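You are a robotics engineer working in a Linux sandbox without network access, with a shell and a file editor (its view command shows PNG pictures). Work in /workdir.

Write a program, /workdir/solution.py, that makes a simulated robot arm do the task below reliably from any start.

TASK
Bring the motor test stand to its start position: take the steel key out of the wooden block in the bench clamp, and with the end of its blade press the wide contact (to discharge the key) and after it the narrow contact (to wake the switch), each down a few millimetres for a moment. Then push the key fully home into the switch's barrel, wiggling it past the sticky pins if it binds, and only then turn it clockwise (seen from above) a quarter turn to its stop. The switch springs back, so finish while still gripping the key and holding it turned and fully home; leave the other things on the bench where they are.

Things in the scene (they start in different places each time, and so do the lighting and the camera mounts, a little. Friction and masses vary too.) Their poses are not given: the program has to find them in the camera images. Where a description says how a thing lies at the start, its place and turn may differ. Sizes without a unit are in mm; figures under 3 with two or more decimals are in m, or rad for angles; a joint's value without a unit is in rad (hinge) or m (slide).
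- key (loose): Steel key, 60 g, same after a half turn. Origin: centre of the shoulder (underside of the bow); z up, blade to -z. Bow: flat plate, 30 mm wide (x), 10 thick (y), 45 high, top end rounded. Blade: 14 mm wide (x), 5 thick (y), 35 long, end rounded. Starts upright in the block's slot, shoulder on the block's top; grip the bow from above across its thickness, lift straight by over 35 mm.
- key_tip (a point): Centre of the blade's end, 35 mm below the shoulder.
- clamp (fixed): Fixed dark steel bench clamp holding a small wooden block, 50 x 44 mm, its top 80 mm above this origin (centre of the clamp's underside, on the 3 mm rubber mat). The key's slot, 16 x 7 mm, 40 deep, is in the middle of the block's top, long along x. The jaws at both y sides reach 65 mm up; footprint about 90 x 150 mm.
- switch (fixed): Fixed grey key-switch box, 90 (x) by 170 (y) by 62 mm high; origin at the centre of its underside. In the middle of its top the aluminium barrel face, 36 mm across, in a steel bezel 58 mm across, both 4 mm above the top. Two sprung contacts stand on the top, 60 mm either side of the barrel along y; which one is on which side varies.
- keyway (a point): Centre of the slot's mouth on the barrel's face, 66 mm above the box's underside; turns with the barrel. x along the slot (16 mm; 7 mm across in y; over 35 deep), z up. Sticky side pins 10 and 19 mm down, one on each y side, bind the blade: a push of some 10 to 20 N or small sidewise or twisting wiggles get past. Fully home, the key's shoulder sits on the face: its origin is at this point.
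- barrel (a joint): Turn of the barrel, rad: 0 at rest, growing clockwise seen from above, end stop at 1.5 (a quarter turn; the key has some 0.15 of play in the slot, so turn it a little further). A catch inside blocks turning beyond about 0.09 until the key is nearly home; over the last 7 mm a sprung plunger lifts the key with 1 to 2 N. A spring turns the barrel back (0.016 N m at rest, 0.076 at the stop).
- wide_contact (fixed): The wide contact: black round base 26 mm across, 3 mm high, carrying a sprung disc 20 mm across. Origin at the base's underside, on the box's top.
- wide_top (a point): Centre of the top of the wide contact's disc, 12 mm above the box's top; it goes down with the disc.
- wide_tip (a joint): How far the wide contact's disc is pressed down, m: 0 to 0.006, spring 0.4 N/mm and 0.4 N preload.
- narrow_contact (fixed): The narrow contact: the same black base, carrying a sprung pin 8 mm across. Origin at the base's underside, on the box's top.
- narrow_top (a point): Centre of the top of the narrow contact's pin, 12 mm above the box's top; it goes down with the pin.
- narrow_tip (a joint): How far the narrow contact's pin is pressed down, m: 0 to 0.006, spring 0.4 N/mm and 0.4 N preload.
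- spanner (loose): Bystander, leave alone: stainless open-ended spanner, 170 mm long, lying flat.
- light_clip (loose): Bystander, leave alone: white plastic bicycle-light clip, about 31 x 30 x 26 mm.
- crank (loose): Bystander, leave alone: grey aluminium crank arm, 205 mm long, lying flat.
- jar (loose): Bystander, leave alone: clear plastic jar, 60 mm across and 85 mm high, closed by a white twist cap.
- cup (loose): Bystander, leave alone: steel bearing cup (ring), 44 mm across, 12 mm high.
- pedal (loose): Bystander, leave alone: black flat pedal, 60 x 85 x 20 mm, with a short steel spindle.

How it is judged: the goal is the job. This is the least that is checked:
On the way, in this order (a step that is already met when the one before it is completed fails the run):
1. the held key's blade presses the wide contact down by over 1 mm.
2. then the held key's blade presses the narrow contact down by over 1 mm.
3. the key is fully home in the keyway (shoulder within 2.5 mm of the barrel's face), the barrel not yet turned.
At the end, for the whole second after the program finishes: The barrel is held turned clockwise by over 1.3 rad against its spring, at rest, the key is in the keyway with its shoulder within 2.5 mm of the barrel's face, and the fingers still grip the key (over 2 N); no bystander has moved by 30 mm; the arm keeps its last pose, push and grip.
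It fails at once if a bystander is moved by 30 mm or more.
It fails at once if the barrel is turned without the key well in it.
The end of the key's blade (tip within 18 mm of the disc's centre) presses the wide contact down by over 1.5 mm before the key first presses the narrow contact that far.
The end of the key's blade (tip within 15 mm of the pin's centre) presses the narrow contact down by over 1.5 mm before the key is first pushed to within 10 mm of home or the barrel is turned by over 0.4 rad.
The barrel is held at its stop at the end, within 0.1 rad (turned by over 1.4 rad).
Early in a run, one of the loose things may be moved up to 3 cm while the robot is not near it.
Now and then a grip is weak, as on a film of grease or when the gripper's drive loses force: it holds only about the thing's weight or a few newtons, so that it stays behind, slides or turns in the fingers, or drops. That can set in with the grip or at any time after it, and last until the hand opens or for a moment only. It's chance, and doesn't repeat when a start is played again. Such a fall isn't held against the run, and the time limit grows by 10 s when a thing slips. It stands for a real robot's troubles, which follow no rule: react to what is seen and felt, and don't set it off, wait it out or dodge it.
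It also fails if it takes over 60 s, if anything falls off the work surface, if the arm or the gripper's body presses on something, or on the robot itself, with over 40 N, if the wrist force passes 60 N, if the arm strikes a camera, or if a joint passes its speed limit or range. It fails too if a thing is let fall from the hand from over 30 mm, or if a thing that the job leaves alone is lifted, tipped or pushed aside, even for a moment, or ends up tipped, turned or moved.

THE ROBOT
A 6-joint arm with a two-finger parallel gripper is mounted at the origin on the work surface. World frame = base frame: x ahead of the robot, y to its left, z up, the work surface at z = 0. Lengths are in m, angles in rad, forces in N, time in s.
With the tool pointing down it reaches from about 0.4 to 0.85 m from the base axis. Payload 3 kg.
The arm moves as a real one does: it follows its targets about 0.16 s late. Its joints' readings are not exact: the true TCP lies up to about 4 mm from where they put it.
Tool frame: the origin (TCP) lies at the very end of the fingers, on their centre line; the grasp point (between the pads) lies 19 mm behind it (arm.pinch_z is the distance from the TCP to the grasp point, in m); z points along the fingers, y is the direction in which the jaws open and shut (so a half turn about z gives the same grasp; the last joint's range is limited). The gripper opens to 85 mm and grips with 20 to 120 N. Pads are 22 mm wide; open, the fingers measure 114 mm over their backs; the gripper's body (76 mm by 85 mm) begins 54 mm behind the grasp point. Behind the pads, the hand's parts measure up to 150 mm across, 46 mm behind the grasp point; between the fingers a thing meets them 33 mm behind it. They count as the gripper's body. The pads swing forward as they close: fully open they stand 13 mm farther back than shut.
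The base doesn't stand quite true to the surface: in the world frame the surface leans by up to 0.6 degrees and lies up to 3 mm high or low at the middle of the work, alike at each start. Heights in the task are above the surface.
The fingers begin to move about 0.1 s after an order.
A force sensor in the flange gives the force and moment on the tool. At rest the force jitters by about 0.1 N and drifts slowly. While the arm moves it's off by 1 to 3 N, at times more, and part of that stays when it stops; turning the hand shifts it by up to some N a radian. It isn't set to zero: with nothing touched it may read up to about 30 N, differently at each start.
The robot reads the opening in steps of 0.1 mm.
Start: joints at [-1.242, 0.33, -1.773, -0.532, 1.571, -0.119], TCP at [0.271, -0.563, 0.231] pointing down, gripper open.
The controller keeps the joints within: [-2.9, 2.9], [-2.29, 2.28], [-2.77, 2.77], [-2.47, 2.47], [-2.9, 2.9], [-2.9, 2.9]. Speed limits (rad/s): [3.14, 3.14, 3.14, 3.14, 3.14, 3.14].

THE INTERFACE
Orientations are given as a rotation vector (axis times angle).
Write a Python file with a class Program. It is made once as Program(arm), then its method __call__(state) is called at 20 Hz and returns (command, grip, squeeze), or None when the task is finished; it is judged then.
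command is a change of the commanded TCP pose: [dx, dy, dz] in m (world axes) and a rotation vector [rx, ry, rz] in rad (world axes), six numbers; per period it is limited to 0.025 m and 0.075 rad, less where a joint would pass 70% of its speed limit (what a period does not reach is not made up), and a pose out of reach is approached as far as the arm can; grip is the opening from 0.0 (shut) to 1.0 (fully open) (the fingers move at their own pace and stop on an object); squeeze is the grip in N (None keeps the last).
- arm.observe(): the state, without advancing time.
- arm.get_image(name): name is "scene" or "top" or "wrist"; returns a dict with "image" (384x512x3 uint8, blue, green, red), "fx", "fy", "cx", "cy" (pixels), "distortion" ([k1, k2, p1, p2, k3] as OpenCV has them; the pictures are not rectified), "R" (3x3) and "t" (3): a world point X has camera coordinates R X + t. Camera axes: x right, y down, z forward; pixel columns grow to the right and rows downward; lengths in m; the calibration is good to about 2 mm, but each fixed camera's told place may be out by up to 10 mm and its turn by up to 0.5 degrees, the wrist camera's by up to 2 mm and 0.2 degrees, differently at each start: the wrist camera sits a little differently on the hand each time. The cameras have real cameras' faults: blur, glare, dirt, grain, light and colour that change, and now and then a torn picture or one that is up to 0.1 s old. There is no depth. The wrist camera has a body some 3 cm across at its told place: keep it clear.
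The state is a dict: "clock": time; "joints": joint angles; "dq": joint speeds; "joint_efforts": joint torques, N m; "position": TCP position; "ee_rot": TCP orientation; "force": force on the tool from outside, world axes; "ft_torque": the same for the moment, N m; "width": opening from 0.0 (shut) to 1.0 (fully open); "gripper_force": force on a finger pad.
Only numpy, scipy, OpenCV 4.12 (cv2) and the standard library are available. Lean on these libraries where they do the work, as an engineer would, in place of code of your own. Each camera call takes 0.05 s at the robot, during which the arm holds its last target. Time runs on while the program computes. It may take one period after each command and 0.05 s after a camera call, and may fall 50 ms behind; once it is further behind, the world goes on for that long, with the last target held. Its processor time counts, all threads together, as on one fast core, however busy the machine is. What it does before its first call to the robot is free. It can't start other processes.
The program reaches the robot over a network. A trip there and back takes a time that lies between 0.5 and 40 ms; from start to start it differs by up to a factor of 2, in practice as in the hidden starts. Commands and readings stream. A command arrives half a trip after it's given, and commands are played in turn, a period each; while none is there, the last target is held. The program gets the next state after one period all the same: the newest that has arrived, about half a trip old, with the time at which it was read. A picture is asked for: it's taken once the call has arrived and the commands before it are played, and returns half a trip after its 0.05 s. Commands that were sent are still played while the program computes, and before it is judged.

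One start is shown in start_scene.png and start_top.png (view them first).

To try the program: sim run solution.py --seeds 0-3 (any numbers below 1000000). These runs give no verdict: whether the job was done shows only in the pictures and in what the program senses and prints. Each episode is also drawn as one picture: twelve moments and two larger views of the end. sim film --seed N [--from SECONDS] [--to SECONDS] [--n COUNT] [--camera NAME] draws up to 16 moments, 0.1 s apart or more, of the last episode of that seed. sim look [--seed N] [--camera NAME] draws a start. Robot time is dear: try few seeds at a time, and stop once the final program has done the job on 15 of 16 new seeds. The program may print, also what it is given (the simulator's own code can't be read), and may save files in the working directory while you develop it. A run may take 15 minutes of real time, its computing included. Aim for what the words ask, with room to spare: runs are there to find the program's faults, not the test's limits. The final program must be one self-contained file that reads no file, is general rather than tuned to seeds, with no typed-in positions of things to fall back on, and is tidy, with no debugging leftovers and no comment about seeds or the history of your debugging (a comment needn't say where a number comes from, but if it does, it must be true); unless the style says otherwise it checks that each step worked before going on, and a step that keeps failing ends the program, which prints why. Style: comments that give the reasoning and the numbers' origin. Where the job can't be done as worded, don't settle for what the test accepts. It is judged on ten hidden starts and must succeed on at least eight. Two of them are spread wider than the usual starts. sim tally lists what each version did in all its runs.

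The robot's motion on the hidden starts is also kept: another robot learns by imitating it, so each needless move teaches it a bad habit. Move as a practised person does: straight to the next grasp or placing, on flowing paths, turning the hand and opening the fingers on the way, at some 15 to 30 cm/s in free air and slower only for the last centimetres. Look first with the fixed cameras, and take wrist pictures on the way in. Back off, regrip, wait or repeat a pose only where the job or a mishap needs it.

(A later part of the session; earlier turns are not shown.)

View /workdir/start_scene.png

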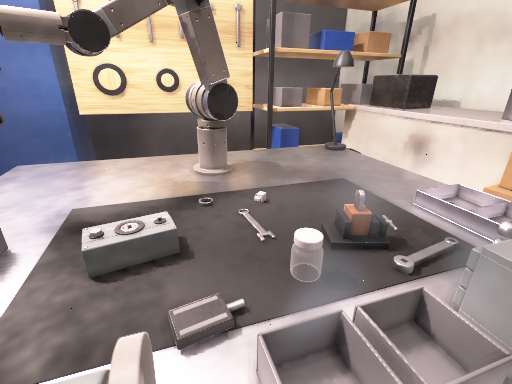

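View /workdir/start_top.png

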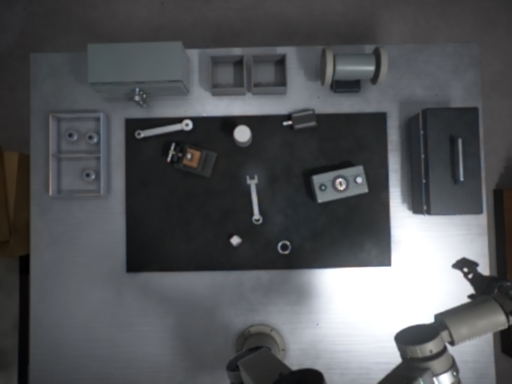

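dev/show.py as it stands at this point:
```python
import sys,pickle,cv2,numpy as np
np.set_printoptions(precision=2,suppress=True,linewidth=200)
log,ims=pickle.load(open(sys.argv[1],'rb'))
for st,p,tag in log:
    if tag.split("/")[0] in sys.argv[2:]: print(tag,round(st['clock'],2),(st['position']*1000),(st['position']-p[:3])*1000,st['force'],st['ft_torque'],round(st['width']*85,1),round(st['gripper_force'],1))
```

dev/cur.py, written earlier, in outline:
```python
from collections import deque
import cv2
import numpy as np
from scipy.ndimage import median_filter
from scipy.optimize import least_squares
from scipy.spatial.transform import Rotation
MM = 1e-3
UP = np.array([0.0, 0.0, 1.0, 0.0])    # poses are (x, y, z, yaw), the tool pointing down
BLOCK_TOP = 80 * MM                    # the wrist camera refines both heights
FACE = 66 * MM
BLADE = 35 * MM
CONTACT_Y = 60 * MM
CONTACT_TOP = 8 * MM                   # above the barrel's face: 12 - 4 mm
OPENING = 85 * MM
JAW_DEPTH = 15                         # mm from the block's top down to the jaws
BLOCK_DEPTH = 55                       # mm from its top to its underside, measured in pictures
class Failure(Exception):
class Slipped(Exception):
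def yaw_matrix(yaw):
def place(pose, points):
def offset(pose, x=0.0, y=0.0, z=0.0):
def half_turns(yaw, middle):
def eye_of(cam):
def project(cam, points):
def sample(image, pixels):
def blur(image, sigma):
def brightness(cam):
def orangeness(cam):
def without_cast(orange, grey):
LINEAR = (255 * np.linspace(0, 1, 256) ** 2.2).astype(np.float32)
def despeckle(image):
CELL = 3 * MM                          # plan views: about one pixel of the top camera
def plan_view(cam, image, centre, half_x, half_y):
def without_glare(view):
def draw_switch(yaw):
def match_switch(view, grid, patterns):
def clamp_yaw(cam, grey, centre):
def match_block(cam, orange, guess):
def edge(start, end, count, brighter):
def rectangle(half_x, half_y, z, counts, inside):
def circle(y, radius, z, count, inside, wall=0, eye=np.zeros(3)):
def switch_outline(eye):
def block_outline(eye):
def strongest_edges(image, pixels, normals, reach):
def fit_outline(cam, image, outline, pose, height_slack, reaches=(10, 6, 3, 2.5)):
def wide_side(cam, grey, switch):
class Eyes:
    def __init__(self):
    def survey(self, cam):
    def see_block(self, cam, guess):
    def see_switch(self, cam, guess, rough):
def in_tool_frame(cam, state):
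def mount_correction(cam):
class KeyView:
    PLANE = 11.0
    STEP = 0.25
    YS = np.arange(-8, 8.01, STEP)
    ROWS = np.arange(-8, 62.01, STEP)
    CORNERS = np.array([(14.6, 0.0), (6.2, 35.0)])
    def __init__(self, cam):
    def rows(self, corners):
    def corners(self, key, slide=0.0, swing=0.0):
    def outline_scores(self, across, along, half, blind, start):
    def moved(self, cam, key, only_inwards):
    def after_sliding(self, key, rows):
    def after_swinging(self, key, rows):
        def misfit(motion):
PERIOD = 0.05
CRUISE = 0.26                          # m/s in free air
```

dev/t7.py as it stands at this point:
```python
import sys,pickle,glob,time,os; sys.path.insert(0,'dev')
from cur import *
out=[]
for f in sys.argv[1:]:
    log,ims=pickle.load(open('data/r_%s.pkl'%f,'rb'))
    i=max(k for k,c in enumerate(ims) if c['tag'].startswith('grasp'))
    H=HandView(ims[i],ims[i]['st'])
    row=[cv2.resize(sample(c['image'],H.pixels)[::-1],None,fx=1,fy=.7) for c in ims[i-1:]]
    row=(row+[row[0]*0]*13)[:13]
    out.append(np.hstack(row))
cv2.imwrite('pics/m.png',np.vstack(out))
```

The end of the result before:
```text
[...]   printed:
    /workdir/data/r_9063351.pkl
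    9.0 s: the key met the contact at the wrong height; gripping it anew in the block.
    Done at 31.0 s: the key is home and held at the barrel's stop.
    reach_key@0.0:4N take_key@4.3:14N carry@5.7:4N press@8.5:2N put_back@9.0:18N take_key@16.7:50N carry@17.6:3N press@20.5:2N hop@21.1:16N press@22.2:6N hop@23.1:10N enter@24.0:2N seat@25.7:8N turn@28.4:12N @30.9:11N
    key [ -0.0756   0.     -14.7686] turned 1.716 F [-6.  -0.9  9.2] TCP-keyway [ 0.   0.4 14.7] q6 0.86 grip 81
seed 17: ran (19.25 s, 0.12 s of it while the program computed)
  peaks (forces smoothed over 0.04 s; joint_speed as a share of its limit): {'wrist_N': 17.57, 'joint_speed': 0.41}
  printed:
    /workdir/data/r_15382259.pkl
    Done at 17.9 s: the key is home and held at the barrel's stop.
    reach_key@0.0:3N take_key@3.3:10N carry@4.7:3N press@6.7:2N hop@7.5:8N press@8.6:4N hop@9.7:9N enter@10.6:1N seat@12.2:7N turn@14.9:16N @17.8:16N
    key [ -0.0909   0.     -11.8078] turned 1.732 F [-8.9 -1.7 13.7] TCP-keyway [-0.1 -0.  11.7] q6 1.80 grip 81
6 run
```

```bash
cd /workdir; python3 dev/show.py data/r_12428185.pkl take_key carry put_back | sed -n '8,75p' | cut -c1-150 | awk 'NR%2==0'; echo; python3 dev/show.py data/r_4576261.pkl take_key carry put_back | sed -n '8,80p' | awk 'NR%2==0'; python3 dev/show.py data/r_4576261.pkl seat_and_turn | sed -n '40,70p'| awk 'NR%2==0'; echo;  python3 dev/show.py data/r_9063351.pkl take_key carry press put_back | sed -n '8,270p' | awk 'NR%3==0'
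```

```bash
cd /workdir; cat > dev/t7.py <<'E'
import sys,pickle,glob,time,os; sys.path.insert(0,'dev')
from cur import *
out=[]
for f in sys.argv[1:]:
    log,ims=pickle.load(open('data/r_%s.pkl'%f,'rb')); row=[]
    for c in ims[2:]:
        if c['tag'].startswith('reach'): continue
        im=cv2.resize(c['image'][170:330,225:295],None,fx=1.7,fy=1.7,interpolation=cv2.INTER_CUBIC); cv2.putText(im,'%.1f %s'%(c['st']['clock'],c['tag'][:5]),(0,12),0,.45,(0,255,0)); row.append(im)
    row=(row+[row[0]*0]*16)[:16]
    out.append(np.hstack(row))
cv2.imwrite('pics/m.png',np.vstack(out))
E
python3 dev/t7.py 12428185 4576261 9063351
```

View /workdir/pics/m.png

```text
take_key/close_on_key 4.67 [611.78 111.68  93.14] [0.68 0.56 1.21] [ 1.73 -1.58 -3.43] [-0.02  0.05 -0.03] 40.0 0.0
take_key/close_on_key 4.77 [611.59 111.42  92.51] [0.49 0.31 0.58] [ 1.76 -0.99 -3.32] [-0.02  0.04 -0.04] 39.5 0.0
take_key/close_on_key 4.87 [611.42 111.28  92.24] [0.32 0.17 0.3 ] [ 2.09 -1.36 -3.12] [-0.01  0.06 -0.04] 25.5 0.0
take_key/close_on_key 4.97 [611.32 111.18  92.1 ] [0.22 0.06 0.17] [ 1.8  -1.59 -3.23] [-0.01  0.04 -0.05] 10.6 0.0
take_key 5.07 [611.53 111.19  92.36] [ 0.29  0.05 -0.19] [ 1.98 -1.52 -1.46] [ 0.03  0.02 -0.02] 8.9 79.5
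take_key 5.17 [611.52 111.19  92.32] [-2.49 -0.45 -4.16] [ 1.96 -1.27 -1.55] [ 0.02  0.03 -0.02] 8.9 79.5
take_key 5.27 [611.47 111.19  92.26] [ -2.58  -0.46 -13.24] [ 1.95 -1.17 -1.35] [ 0.03  0.   -0.03] 8.9 79.5
take_key 5.37 [611.45 111.17  92.25] [ -2.6   -0.48 -26.76] [ 2.96 -1.64  8.55] [-0.   -0.17 -0.04] 8.9 81.3
take_key 5.47 [610.22 111.11  95.46] [ -3.45  -0.47 -38.83] [ 6.4   1.28 -6.46] [ 0.63 -1.09 -0.05] 8.9 79.1
carry 5.57 [611.11 111.16 107.53] [ -1.02  -0.04 -40.27] [ 3.2 -1.  -4. ] [-0.03  0.05 -0.05] 8.9 79.1
carry 5.67 [611.28 111.21 121.65] [  1.02   2.7  -35.17] [ 2.17 -1.96 -4.55] [-0.03  0.04 -0.04] 9.8 8.4
carry 5.77 [610.41 111.14 135.32] [  3.11  11.21 -25.44] [ 1.83 -1.33 -4.24] [-0.02  0.05 -0.03] 9.8 7.6
carry 5.87 [609.01 109.25 146.47] [  7.17  25.36 -14.9 ] [ 2.05 -0.89 -4.23] [ 0.01  0.05 -0.03] 9.8 7.6
carry 5.97 [609.39 102.94 156.69] [15.08 41.16 -4.67] [ 0.8  -0.74 -4.73] [ 0.04  0.06 -0.02] 9.8 7.6
carry 6.07 [606.19  89.97 161.53] [20.21 52.69  0.16] [ 3.08 -1.23 -2.58] [ 0.03 -0.   -0.04] 9.8 7.6
carry 6.17 [597.24  70.79 159.92] [19.64 58.13 -1.45] [ 2.25 -1.68 -4.63] [ 0.01  0.06 -0.05] 9.8 7.6
put_back 6.27 [589.66  48.11 160.22] [12.06 35.45 -1.15] [ 2.02 -1.49 -3.45] [ 0.    0.05 -0.04] 9.8 7.6
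put_back 6.37 [582.32  26.01 160.37] [ 4.72 13.35 -1.  ] [ 1.65 -3.37 -5.15] [-0.12  0.08 -0.05] 9.8 7.6
put_back 6.47 [578.95  16.14 160.73] [ 1.35  3.48 -0.64] [ 2.45 -2.83 -4.69] [-0.07  0.08 -0.03] 9.8 7.6
put_back 6.57 [577.91  13.43 160.97] [ 0.27  0.66 -0.4 ] [ 2.72 -1.6  -4.29] [-0.03  0.05 -0.04] 9.8 7.6
put_back 6.67 [577.62  12.87 161.07] [-0.96 -2.62 -0.29] [ 2.66 -1.81 -3.75] [-0.03  0.03 -0.02] 9.8 7.6
put_back 6.77 [577.62  12.86 161.15] [ -4.07 -11.7   -0.22] [ 2.72 -1.85 -3.83] [-0.01  0.04 -0.03] 9.8 7.6
put_back 6.87 [577.64  12.83 161.2 ] [ -9.65 -28.01  -0.17] [ 2.74 -1.7  -4.12] [-0.01  0.05 -0.04] 9.8 7.6
put_back 6.97 [578.91  17.96 162.18] [-15.61 -43.88   0.81] [ 1.2  -2.71 -3.76] [-0.08  0.11 -0.05] 9.8 7.5
put_back 7.07 [585.6   31.42 164.38] [-16.16 -51.44   3.01] [ 2.28 -3.69 -3.31] [-0.07  0.05 -0.04] 9.8 7.5
put_back 7.17 [591.93  50.47 163.63] [-15.45 -48.72   2.36] [ 1.58 -1.11 -4.82] [-0.03  0.07 -0.04] 9.8 7.5
put_back 7.27 [598.89  70.71 163.56] [-11.63 -37.6    4.8 ] [ 2.09 -2.76 -4.34] [ 0.01  0.04 -0.05] 9.8 7.5
put_back 7.37 [604.84  88.79 163.19] [ -6.62 -22.28  11.55] [ 1.61 -1.86 -3.02] [-0.    0.02 -0.05] 9.8 7.5
put_back 7.47 [608.79 101.5  160.75] [-2.71 -9.69 18.58] [ 2.55 -1.49 -2.66] [ 0.04  0.01 -0.05] 9.8 7.5
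put_back/enter/until_below 7.57 [608.8  107.84 152.96] [-2.7  -3.35 18.47] [ 1.05 -1.31 -4.69] [ 0.03  0.07 -0.01] 9.8 7.5
put_back/enter/until_below 7.67 [611.51 110.23 146.66] [ 0.01 -0.97 16.26] [ 1.88 -2.19 -4.03] [-0.01  0.05 -0.02] 9.8 7.5
put_back/enter/until_below 7.77 [614.13 111.   141.09] [ 2.62 -0.19 11.29] [ 2.25 -1.79 -2.76] [-0.01  0.   -0.03] 9.8 7.5
put_back/enter/until_below 7.87 [613.33 111.13 134.74] [ 1.83 -0.06  4.94] [ 1.75 -1.51 -4.6 ] [-0.02  0.05 -0.03] 9.8 7.5
put_back/enter 7.97 [612.64 111.18 131.72] [1.3  0.01 1.92] [ 2.55 -1.88 -3.88] [-0.03  0.04 -0.04] 9.8 7.5

take_key/close_on_key 3.76 [ 614.16 -136.91   91.78] [1.24 1.69 0.99] [-9.47  9.02  1.42] [ 0.21  0.29 -0.42] 40.0 0.0
take_key/close_on_key 3.86 [ 613.9  -136.84   91.3 ] [0.98 1.76 0.51] [-9.3   9.05  0.85] [ 0.23  0.29 -0.4 ] 31.7 0.0
take_key/close_on_key 3.96 [ 613.72 -136.76   91.09] [0.8  1.84 0.31] [-8.95  9.34  0.8 ] [ 0.23  0.3  -0.41] 16.8 0.0
take_key 4.06 [ 613.7  -137.45   91.22] [0.78 1.14 0.36] [-9.02  9.66  2.83] [ 0.31  0.27 -0.4 ] 8.9 79.7
take_key 4.16 [ 613.56 -138.     91.19] [-1.02  0.97 -1.63] [-8.82  9.45  2.2 ] [ 0.27  0.28 -0.4 ] 8.9 79.7
take_key 4.26 [ 613.47 -138.37   91.2 ] [-2.37  0.89 -8.14] [-9.01  9.16  1.34] [ 0.25  0.27 -0.41] 8.9 79.5
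take_key 4.36 [ 613.4  -138.43   91.13] [ -2.45   0.83 -19.91] [-8.13  9.21  3.  ] [ 0.16  0.2  -0.4 ] 9.9 4.7
take_key 4.46 [ 611.68 -138.04   91.08] [ -4.11   1.2  -35.04] [-9.12  7.56 -0.96] [-0.04  0.22 -0.43] 10.1 1.2
take_key 4.56 [ 613.26 -138.52  102.22] [ -1.54   0.5  -38.97] [-9.2   9.16  0.66] [ 0.27  0.28 -0.39] 9.9 1.8
carry 4.66 [ 613.89 -138.76  116.24] [  0.76  -0.89 -36.65] [-9.49  8.48  1.21] [ 0.21  0.29 -0.4 ] 9.8 3.3
put_back/let_go 4.76 [ 613.47 -138.59  130.73] [  1.06  -2.69 -26.08] [-9.01  8.58  1.9 ] [ 0.2   0.28 -0.43] 2.7 0.0
put_back/let_go 4.86 [ 612.23 -138.16  143.26] [ -0.18  -2.26 -13.56] [-9.1   9.18  1.38] [ 0.25  0.28 -0.38] 0.0 0.0
put_back/let_go 4.96 [ 611.56 -137.93  151.04] [-0.86 -2.03 -5.78] [-9.19  9.19  1.42] [ 0.25  0.29 -0.41] 8.3 0.0
put_back/let_go 5.06 [ 611.44 -137.87  154.07] [-0.98 -1.96 -2.75] [-9.06  9.33  1.56] [ 0.24  0.27 -0.39] 23.2 0.0
take_key/close_on_key 5.16 [ 611.52 -137.91  155.27] [-1.07 -1.46 -1.54] [-9.14  9.11  0.84] [ 0.25  0.29 -0.41] 38.0 0.0
take_key/close_on_key 5.26 [ 611.7  -137.99  155.96] [-1.61  0.7  -0.85] [-9.28  9.07  0.86] [ 0.24  0.29 -0.41] 40.0 0.0
take_key/close_on_key 5.36 [ 612.16 -138.13  156.52] [-1.15  0.56  0.43] [-9.44  9.43  0.7 ] [ 0.25  0.3  -0.42] 40.0 0.0
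take_key/close_on_key 5.46 [ 613.08 -138.45  157.52] [-0.23  0.23  5.99] [-9.25  9.21  1.6 ] [ 0.23  0.29 -0.43] 40.0 0.0
take_key/close_on_key 5.56 [ 613.35 -138.54  157.84] [ 0.04  0.15 16.51] [-9.39  8.77  1.48] [ 0.23  0.28 -0.41] 40.0 0.0
take_key/close_on_key 5.66 [ 613.71 -138.69  155.83] [ 0.39 -0.   29.09] [-8.77  9.4   1.64] [ 0.23  0.28 -0.39] 40.0 0.0
take_key/close_on_key 5.76 [ 616.31 -139.6   149.58] [ 2.99 -0.92 38.21] [-10.14   9.59   2.99] [ 0.21  0.27 -0.43] 40.0 0.0
take_key/close_on_key 5.86 [ 616.01 -139.46  135.94] [ 2.7  -0.78 36.72] [-9.38  9.18  1.01] [ 0.23  0.3  -0.4 ] 40.0 0.0
take_key/close_on_key 5.96 [ 616.03 -139.53  121.51] [ 2.72 -0.84 28.91] [-9.27  9.61  1.5 ] [ 0.24  0.3  -0.43] 40.0 0.0
take_key/close_on_key 6.06 [ 615.96 -139.48  108.69] [ 2.65 -0.8  17.87] [-9.24  9.27  1.21] [ 0.21  0.28 -0.4 ] 40.0 0.0
take_key/close_on_key 6.16 [ 615.41 -139.3    99.43] [ 2.1  -0.61  8.65] [-9.1   9.18  0.71] [ 0.22  0.29 -0.39] 40.0 0.0
take_key/close_on_key 6.26 [ 614.6  -138.99   94.32] [ 1.29 -0.31  3.54] [-9.3   9.83  1.72] [ 0.23  0.29 -0.42] 40.0 0.0
take_key/close_on_key 6.36 [ 614.18 -138.85   92.38] [ 0.87 -0.17  1.6 ] [-9.08  9.59  1.22] [ 0.23  0.29 -0.41] 40.0 0.0
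take_key/close_on_key 6.46 [ 613.9  -138.73   91.62] [ 0.59 -0.05  0.84] [-9.35  8.72  1.12] [ 0.22  0.29 -0.39] 38.6 0.0
take_key/close_on_key 6.56 [ 613.7  -138.69   91.23] [ 0.38 -0.    0.44] [-9.71  8.95  0.98] [ 0.22  0.3  -0.41] 24.3 0.0
take_key/close_on_key 6.66 [ 613.63 -138.65   91.08] [0.31 0.04 0.3 ] [-12.17   9.85  10.17] [ 0.38  0.68 -0.41] 9.5 23.0
take_key 6.76 [ 613.72 -138.68   91.18] [ 0.27  0.04 -0.23] [-9.05  8.89  2.46] [ 0.22  0.27 -0.4 ] 8.9 79.5
take_key 6.86 [ 613.77 -138.71   91.25] [-2.42  0.63 -4.16] [-8.86  8.89  2.68] [ 0.21  0.27 -0.4 ] 8.9 79.5
take_key 6.96 [ 613.76 -138.69   91.24] [ -2.48   0.66 -13.35] [-8.96  8.94  2.69] [ 0.19  0.26 -0.41] 8.9 79.5
take_key 7.06 [ 613.63 -138.67   91.16] [ -2.61   0.68 -27.16] [-7.6   8.26  9.56] [ 0.09 -0.04 -0.42] 8.9 80.6
take_key 7.16 [ 612.9  -137.78   95.06] [ -2.96   1.48 -38.8 ] [-0.17 11.81 -1.56] [ 0.65 -1.65 -0.43] 8.9 78.7
carry 7.26 [ 613.06 -137.93  106.16] [ -1.28   0.89 -41.43] [-3.92 10.99 -1.29] [ 0.7  -0.95 -0.4 ] 8.9 78.9
seat_and_turn/seat 17.3 [526.31 143.17  80.46] [0.74 0.16 1.94] [-13.6    6.63  20.39] [-0.59  1.55 -0.49] 8.6 86.7
seat_and_turn/seat 17.4 [526.84 143.22  80.41] [1.27 0.21 1.88] [-12.89   5.49  25.14] [-0.89  1.51 -0.48] 8.6 87.4
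seat_and_turn/seat 17.5 [526.97 143.24  80.35] [1.4  0.23 1.82] [-13.01   5.28  26.16] [-0.96  1.59 -0.49] 8.6 87.6
seat_and_turn/seat 17.6 [527.01 143.27  80.34] [1.44 0.25 1.79] [-12.38   4.99  25.89] [-0.95  1.36 -0.49] 8.6 87.6
seat_and_turn/seat 17.7 [527.05 143.24  80.39] [1.48 0.23 1.83] [-12.44   5.1   25.89] [-0.97  1.42 -0.49] 8.6 87.6
seat_and_turn/seat 17.8 [527.03 143.24  80.36] [1.46 0.23 1.8 ] [-12.33   4.99  26.06] [-0.97  1.42 -0.48] 8.6 87.6
seat_and_turn/seat 17.9 [527.03 143.24  80.35] [1.46 0.23 1.78] [-12.46   4.81  26.21] [-0.98  1.43 -0.49] 8.6 87.6
seat_and_turn/seat 18.0 [527.08 143.25  80.39] [1.51 0.24 1.87] [-9.55  4.99 24.14] [-0.87  0.66 -0.51] 8.6 87.4
seat_and_turn/seat 18.1 [527.06 143.27  80.39] [1.48 0.25 1.86] [-8.99  5.04 24.6 ] [-0.87  0.65 -0.5 ] 8.6 87.4
seat_and_turn/seat 18.2 [527.09 143.22  80.39] [1.51 0.2  1.86] [-8.69  4.56 25.25] [-1.01  0.67 -0.46] 8.6 87.4
seat_and_turn/seat 18.3 [527.05 143.23  80.36] [1.47 0.21 1.83] [-9.    3.87 25.36] [-1.14  0.75 -0.45] 8.6 87.4
seat_and_turn/seat 18.4 [527.05 143.23  80.36] [1.48 0.22 1.84] [-8.65  4.07 25.58] [-1.11  0.72 -0.46] 8.6 87.4
seat_and_turn/seat 18.5 [527.07 143.23  80.39] [1.49 0.22 1.86] [-9.12  4.26 25.26] [-1.05  0.69 -0.47] 8.6 87.3
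seat_and_turn/seat 18.6 [527.06 143.25  80.37] [1.48 0.24 1.84] [-8.64  5.   24.44] [-0.94  0.68 -0.45] 8.6 87.3
seat_and_turn/seat 18.7 [527.06 143.25  80.37] [1.48 0.23 1.84] [-8.62  5.13 24.76] [-0.86  0.66 -0.48] 8.6 87.3

take_key/close_on_key 4.89 [582.29 217.91  95.38] [0.45 0.77 1.1 ] [7.47 0.79 4.92] [-0.09 -0.25  0.16] 40.0 0.0
take_key/close_on_key 5.04 [581.96 217.86  94.67] [0.12 0.72 0.39] [7.79 0.78 5.22] [-0.1  -0.25  0.17] 25.5 0.0
take_key 5.19 [582.02 217.87  94.68] [0.17 0.73 0.33] [7.56 0.99 6.33] [-0.12 -0.25  0.14] 8.7 79.4
take_key 5.34 [582.   217.84  94.62] [-2.62 -0.33 -4.05] [8.11 1.08 7.12] [-0.11 -0.27  0.17] 8.7 79.4
take_key 5.49 [582.02 217.85  94.67] [ -2.64  -0.33 -18.84] [8.24 0.92 7.55] [-0.13 -0.3   0.16] 8.7 79.4
take_key 5.64 [580.9  217.51  97.52] [ -3.39  -0.53 -37.7 ] [13.11  2.11  2.23] [ 0.19 -1.68  0.17] 8.7 78.9
carry 5.79 [581.57 217.68 115.2 ] [ -0.72   1.24 -38.08] [7.38 1.1  3.77] [-0.06 -0.27  0.17] 8.7 79.0
carry 5.94 [580.73 217.47 135.34] [ -2.21  12.1  -25.47] [7.28 1.09 4.7 ] [-0.09 -0.24  0.17] 8.7 79.0
carry 6.09 [580.01 214.37 150.74] [ -5.55  36.9  -10.67] [7.37 1.99 4.46] [-0.01 -0.27  0.17] 8.7 79.0
carry 6.24 [586.   196.87 161.63] [-3.12 57.39  0.22] [8.37 2.4  5.92] [-0.02 -0.29  0.15] 8.7 79.0
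carry 6.39 [588.64 164.84 162.16] [-4.11 64.19  0.76] [7.64 1.34 4.98] [-0.07 -0.25  0.17] 8.7 79.0
carry 6.54 [591.39 127.11 161.31] [-5.01 65.29 -0.1 ] [7.57 1.45 4.77] [-0.04 -0.25  0.17] 8.7 79.0
carry 6.69 [595.14  88.41 161.37] [-4.89 65.43 -0.04] [7.96 1.39 4.07] [-0.07 -0.28  0.17] 8.7 79.0
carry 6.84 [598.8   49.57 161.43] [-4.87 65.41  0.02] [8.04 1.33 4.24] [-0.06 -0.27  0.15] 8.7 79.0
carry 6.99 [600.75  10.9  161.4 ] [-6.56 65.57 -0.  ] [8.84 1.95 4.5 ] [-0.04 -0.29  0.17] 8.7 79.0
carry 7.14 [604.81 -27.88 164.36] [-6.14 65.63  2.96] [7.44 2.56 4.27] [-0.08 -0.25  0.17] 8.7 79.0
carry 7.29 [608.85 -66.75 164.99] [-5.74 65.58  3.58] [8.09 1.05 4.66] [-0.08 -0.3   0.21] 8.7 79.0
carry 7.44 [ 612.53 -105.49  165.08] [-5.7  65.67  3.68] [7.75 1.75 3.98] [-0.06 -0.26  0.17] 8.7 79.0
carry 7.59 [ 616.25 -144.32  165.19] [-5.61 65.67  3.78] [6.87 1.41 5.05] [-0.07 -0.26  0.17] 8.7 79.0
carry/spot_switch 7.74 [ 619.96 -183.16  165.32] [-6.47 75.61  3.92] [8.68 1.31 3.89] [-0.05 -0.26  0.17] 8.7 79.0
carry/until_below 7.99 [ 625.64 -246.92  165.34] [-2.87 39.64  5.5 ] [7.42 1.18 4.38] [-0.11 -0.26  0.19] 8.7 79.0
carry/until_below 8.14 [ 627.94 -271.83  164.25] [-0.11 23.65 13.03] [7.11 2.05 4.67] [-0.07 -0.27  0.17] 9.7 14.4
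carry/until_below 8.29 [ 627.84 -288.57  157.9 ] [-0.11  7.81 20.69] [7.6  1.46 5.55] [-0.09 -0.27  0.18] 8.5 83.7
carry/until_below 8.44 [ 627.5  -294.66  145.87] [-0.45  1.72 19.74] [6.89 1.79 4.62] [-0.06 -0.23  0.16] 8.5 83.8
press/until_below 8.69 [ 629.26 -297.    128.38] [ 1.57 -0.59  6.72] [8.35 1.69 3.97] [-0.07 -0.28  0.2 ] 8.5 83.8
press/until_below 8.84 [ 628.6  -296.67  123.95] [ 1.95 -0.14  6.04] [8.12 1.74 4.97] [-0.07 -0.32  0.18] 8.5 83.8
put_back 8.99 [ 628.08 -296.85  121.26] [ 1.47 -0.32  3.31] [ 5.84  4.15 17.47] [0.5  0.21 0.17] 8.5 85.8
put_back 9.14 [ 628.52 -297.38  121.15] [ 1.91 -0.86 -5.94] [ 5.59  3.92 23.27] [0.47 0.23 0.19] 8.5 86.7
put_back 9.29 [ 628.5  -297.36  121.2 ] [  1.89  -0.84 -28.14] [ 7.08  3.17 19.97] [ 0.27 -0.04  0.19] 8.5 86.4
put_back 9.44 [ 624.1  -294.89  127.44] [ -2.28  -1.12 -36.58] [6.94 2.73 3.64] [-0.03 -0.24  0.18] 8.5 84.0
put_back 9.59 [ 624.21 -294.96  147.01] [ -0.74 -17.68 -18.38] [7.8  2.24 4.94] [-0.05 -0.29  0.18] 8.5 84.0
put_back 9.74 [ 624.94 -292.59  162.28] [  2.82 -47.98  -3.11] [ 8.09 -0.3   6.05] [-0.19 -0.31  0.2 ] 8.5 84.0
put_back 9.89 [ 622.39 -268.04  163.86] [  3.63 -62.17  -1.53] [7.9  1.25 4.57] [-0.08 -0.25  0.17] 8.5 84.0
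put_back 10.04 [ 620.09 -233.18  164.39] [  4.69 -66.17  -1.  ] [7.68 0.99 3.86] [-0.08 -0.28  0.18] 8.5 84.0
put_back 10.19 [ 617.11 -194.9   164.5 ] [  5.07 -66.74  -0.89] [8.31 2.25 4.32] [-0.07 -0.29  0.21] 8.5 84.0
put_back 10.34 [ 613.95 -156.14  164.57] [  5.28 -66.84  -0.82] [7.96 1.52 4.74] [-0.07 -0.26  0.18] 8.5 84.0
put_back 10.49 [ 610.72 -117.31  164.6 ] [  5.42 -66.86  -0.8 ] [7.07 1.86 4.68] [-0.06 -0.26  0.16] 8.5 84.0
put_back 10.64 [607.52 -78.48 164.63] [  5.57 -66.89  -0.77] [8.19 1.23 4.35] [-0.06 -0.29  0.18] 8.5 84.0
put_back 10.79 [604.31 -39.64 164.62] [  5.73 -66.9   -0.77] [7.69 2.84 4.88] [-0.08 -0.27  0.18] 8.5 84.0
put_back 10.94 [601.11  -0.81 164.65] [  5.89 -66.93  -0.74] [7.02 2.31 6.08] [-0.08 -0.25  0.18] 8.5 84.0
put_back 11.09 [597.9   38.02 164.68] [  6.04 -66.95  -0.71] [7.3  0.   4.64] [-0.06 -0.27  0.19] 8.5 84.0
put_back 11.24 [594.04  76.8  164.67] [  5.55 -67.03  -0.72] [7.21 1.91 5.51] [-0.09 -0.24  0.18] 8.5 84.0
put_back 11.39 [589.22 115.52 166.04] [  3.98 -65.85   0.64] [8.7  2.11 4.22] [-0.08 -0.29  0.2 ] 8.5 84.0
put_back 11.54 [587.35 154.01 168.27] [  4.38 -53.52   3.11] [8.67 1.75 4.91] [-0.07 -0.27  0.17] 8.5 83.9
put_back 11.69 [584.27 187.56 168.19] [  2.09 -29.21   9.18] [7.54 1.72 3.95] [-0.01 -0.23  0.15] 8.5 84.0
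put_back/enter/until_below 11.84 [582.2  207.7  164.97] [ 0.07 -9.56 18.7 ] [8.17 1.11 5.93] [-0.05 -0.26  0.17] 8.5 84.0
put_back/enter/until_below 11.99 [581.94 215.02 154.75] [-0.19 -2.24 17.64] [6.95 1.34 4.96] [-0.08 -0.22  0.15] 8.5 84.1
put_back/enter/until_below 12.14 [584.48 217.2  145.6 ] [ 2.34 -0.06  9.44] [7.56 1.49 4.69] [-0.05 -0.26  0.15] 8.5 84.0
put_back/enter 12.29 [583.2  217.26 138.41] [1.22 0.06 2.24] [7.44 1.46 4.95] [-0.07 -0.22  0.16] 8.5 84.0
put_back/enter 12.44 [582.66 217.32 136.88] [0.71 0.13 0.72] [7.23 1.3  5.16] [-0.08 -0.24  0.18] 8.5 84.0
put_back/enter 12.59 [582.26 217.27 136.45] [0.31 0.08 2.  ] [7.49 1.3  5.07] [-0.07 -0.24  0.17] 8.5 84.0
put_back/enter 12.74 [582.08 217.26 135.14] [0.13 0.07 2.  ] [7.84 0.9  4.64] [-0.09 -0.27  0.16] 8.5 84.0
put_back/enter 12.89 [582.02 217.24 134.02] [0.07 0.05 2.  ] [7.74 1.38 4.86] [-0.08 -0.26  0.17] 8.5 84.0
put_back/enter 13.04 [581.98 217.24 132.77] [0.03 0.05 2.  ] [7.87 1.05 4.49] [-0.06 -0.25  0.18] 8.5 84.0
put_back/enter 13.19 [581.94 217.23 131.51] [-0.    0.04  2.  ] [7.77 0.85 5.34] [-0.08 -0.24  0.18] 8.5 84.0
put_back/enter 13.34 [581.97 217.21 130.29] [0.02 0.02 2.  ] [7.94 1.15 5.16] [-0.1  -0.25  0.18] 8.5 84.0
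put_back 13.49 [581.98 217.22 129.12] [0.04 0.03 3.3 ] [8.32 1.05 5.47] [-0.1  -0.27  0.19] 8.5 84.0
put_back 13.64 [581.98 217.25 127.26] [0.02 0.06 3.3 ] [7.98 1.06 5.1 ] [-0.11 -0.26  0.18] 8.5 84.0
put_back 13.79 [581.95 217.23 125.23] [-0.04  0.03  3.3 ] [7.67 1.13 4.82] [-0.08 -0.24  0.18] 8.5 84.0
put_back 13.94 [581.98 217.22 123.14] [-0.05  0.    3.3 ] [7.75 0.75 5.02] [-0.08 -0.26  0.15] 8.5 84.0
put_back 14.09 [582.01 217.25 121.14] [-0.06  0.02  3.3 ] [7.69 1.09 5.05] [-0.1  -0.25  0.19] 8.5 84.0
put_back 14.24 [582.08 217.22 119.13] [-0.03 -0.02  3.3 ] [7.87 1.46 4.87] [-0.08 -0.25  0.17] 8.5 84.0
put_back 14.39 [582.09 217.26 117.05] [-0.06  0.01  3.3 ] [7.38 1.31 4.52] [-0.08 -0.24  0.16] 8.5 84.0
put_back 14.54 [582.16 217.27 115.04] [-0.03  0.    3.3 ] [7.37 1.51 4.51] [-0.07 -0.23  0.15] 8.5 84.0
put_back 14.69 [582.22 217.28 113.05] [0.01 0.   3.3 ] [7.08 1.48 4.82] [-0.07 -0.23  0.15] 8.5 84.0
put_back 14.84 [582.23 217.27 111.  ] [ 0.01 -0.01  3.3 ] [7.75 1.14 5.29] [-0.09 -0.25  0.16] 8.5 84.0
put_back 14.99 [582.24 217.29 108.97] [0.02 0.01 3.3 ] [7.86 1.35 4.96] [-0.07 -0.25  0.16] 8.5 84.0
put_back 15.14 [582.24 217.31 106.96] [0.02 0.03 3.3 ] [7.24 1.   5.17] [-0.11 -0.25  0.15] 8.5 84.0
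put_back 15.29 [582.23 217.3  104.9 ] [0.01 0.02 3.3 ] [8.01 1.37 4.46] [-0.09 -0.28  0.17] 8.5 84.0
put_back 15.44 [582.25 217.27 102.88] [ 0.03 -0.    3.3 ] [7.35 0.97 4.58] [-0.08 -0.25  0.15] 8.5 84.0
put_back 15.59 [582.25 217.27 100.86] [ 0.03 -0.    2.2 ] [7.68 1.13 4.86] [-0.07 -0.25  0.17] 8.5 84.0
put_back 15.74 [582.21 217.29  99.13] [-0.01  0.01  1.3 ] [7.58 1.34 5.46] [-0.09 -0.24  0.17] 8.5 84.0
put_back 15.89 [582.25 217.3   98.46] [0.03 0.03 1.3 ] [7.41 1.5  5.26] [-0.08 -0.24  0.16] 8.5 84.0
put_back 16.04 [582.22 217.35  97.58] [-0.    0.07  1.3 ] [7.51 1.03 4.98] [-0.09 -0.24  0.15] 8.5 84.0
put_back 16.19 [582.72 217.38  97.47] [0.5  0.11 1.3 ] [ 5.74  0.69 14.19] [-0.16  0.06  0.17] 8.5 85.2
put_back/let_go 16.34 [583.02 217.45  97.45] [0.8  0.18 1.31] [ 5.22  0.36 16.84] [-0.2   0.19  0.18] 8.5 85.6
put_back/let_go 16.49 [583.05 217.5   97.38] [0.83 0.23 1.23] [8.22 1.24 9.29] [-0.08 -0.32  0.17] 9.1 54.9
put_back/let_go 16.64 [582.8  217.45  96.65] [0.58 0.18 0.5 ] [7.7  1.06 5.29] [-0.08 -0.24  0.16] 30.4 0.0
take_key/close_on_key 16.79 [582.46 217.31  96.28] [0.24 0.03 0.14] [7.59 0.9  5.54] [-0.12 -0.23  0.18] 40.0 0.0
take_key/close_on_key 16.94 [582.19 217.28  96.04] [-0.03  0.    0.72] [7.64 0.85 5.75] [-0.1  -0.26  0.17] 25.5 0.0
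take_key 17.09 [582.29 217.3   96.19] [0.07 0.03 1.84] [ 5.94  0.68 19.74] [-0.14  0.05  0.17] 8.6 81.5
take_key 17.24 [582.58 217.37  96.13] [-2.41 -0.93 -2.64] [-11.38  -3.79  40.54] [-1.09  3.55  0.17] 8.6 84.2
take_key 17.39 [582.58 217.36  96.08] [ -2.45  -0.97 -17.86] [-11.98  -3.76  40.95] [-1.11  3.66  0.16] 8.6 84.3
take_key 17.54 [580.57 216.87  96.99] [ -4.1   -1.32 -39.15] [9.99 2.05 2.35] [ 0.06 -0.93  0.18] 8.6 79.3
carry 17.69 [580.83 216.91 113.6 ] [ -1.83   0.33 -41.  ] [8.31 1.57 4.4 ] [-0.06 -0.33  0.16] 8.6 79.2
carry 17.84 [580.11 216.77 134.18] [ -3.13  11.26 -28.13] [8.02 1.34 4.79] [-0.07 -0.27  0.17] 8.6 79.2
carry 17.99 [578.88 215.67 150.24] [ -6.78  38.08 -12.68] [6.83 1.66 4.95] [ 0.02 -0.21  0.16] 8.6 79.2
```

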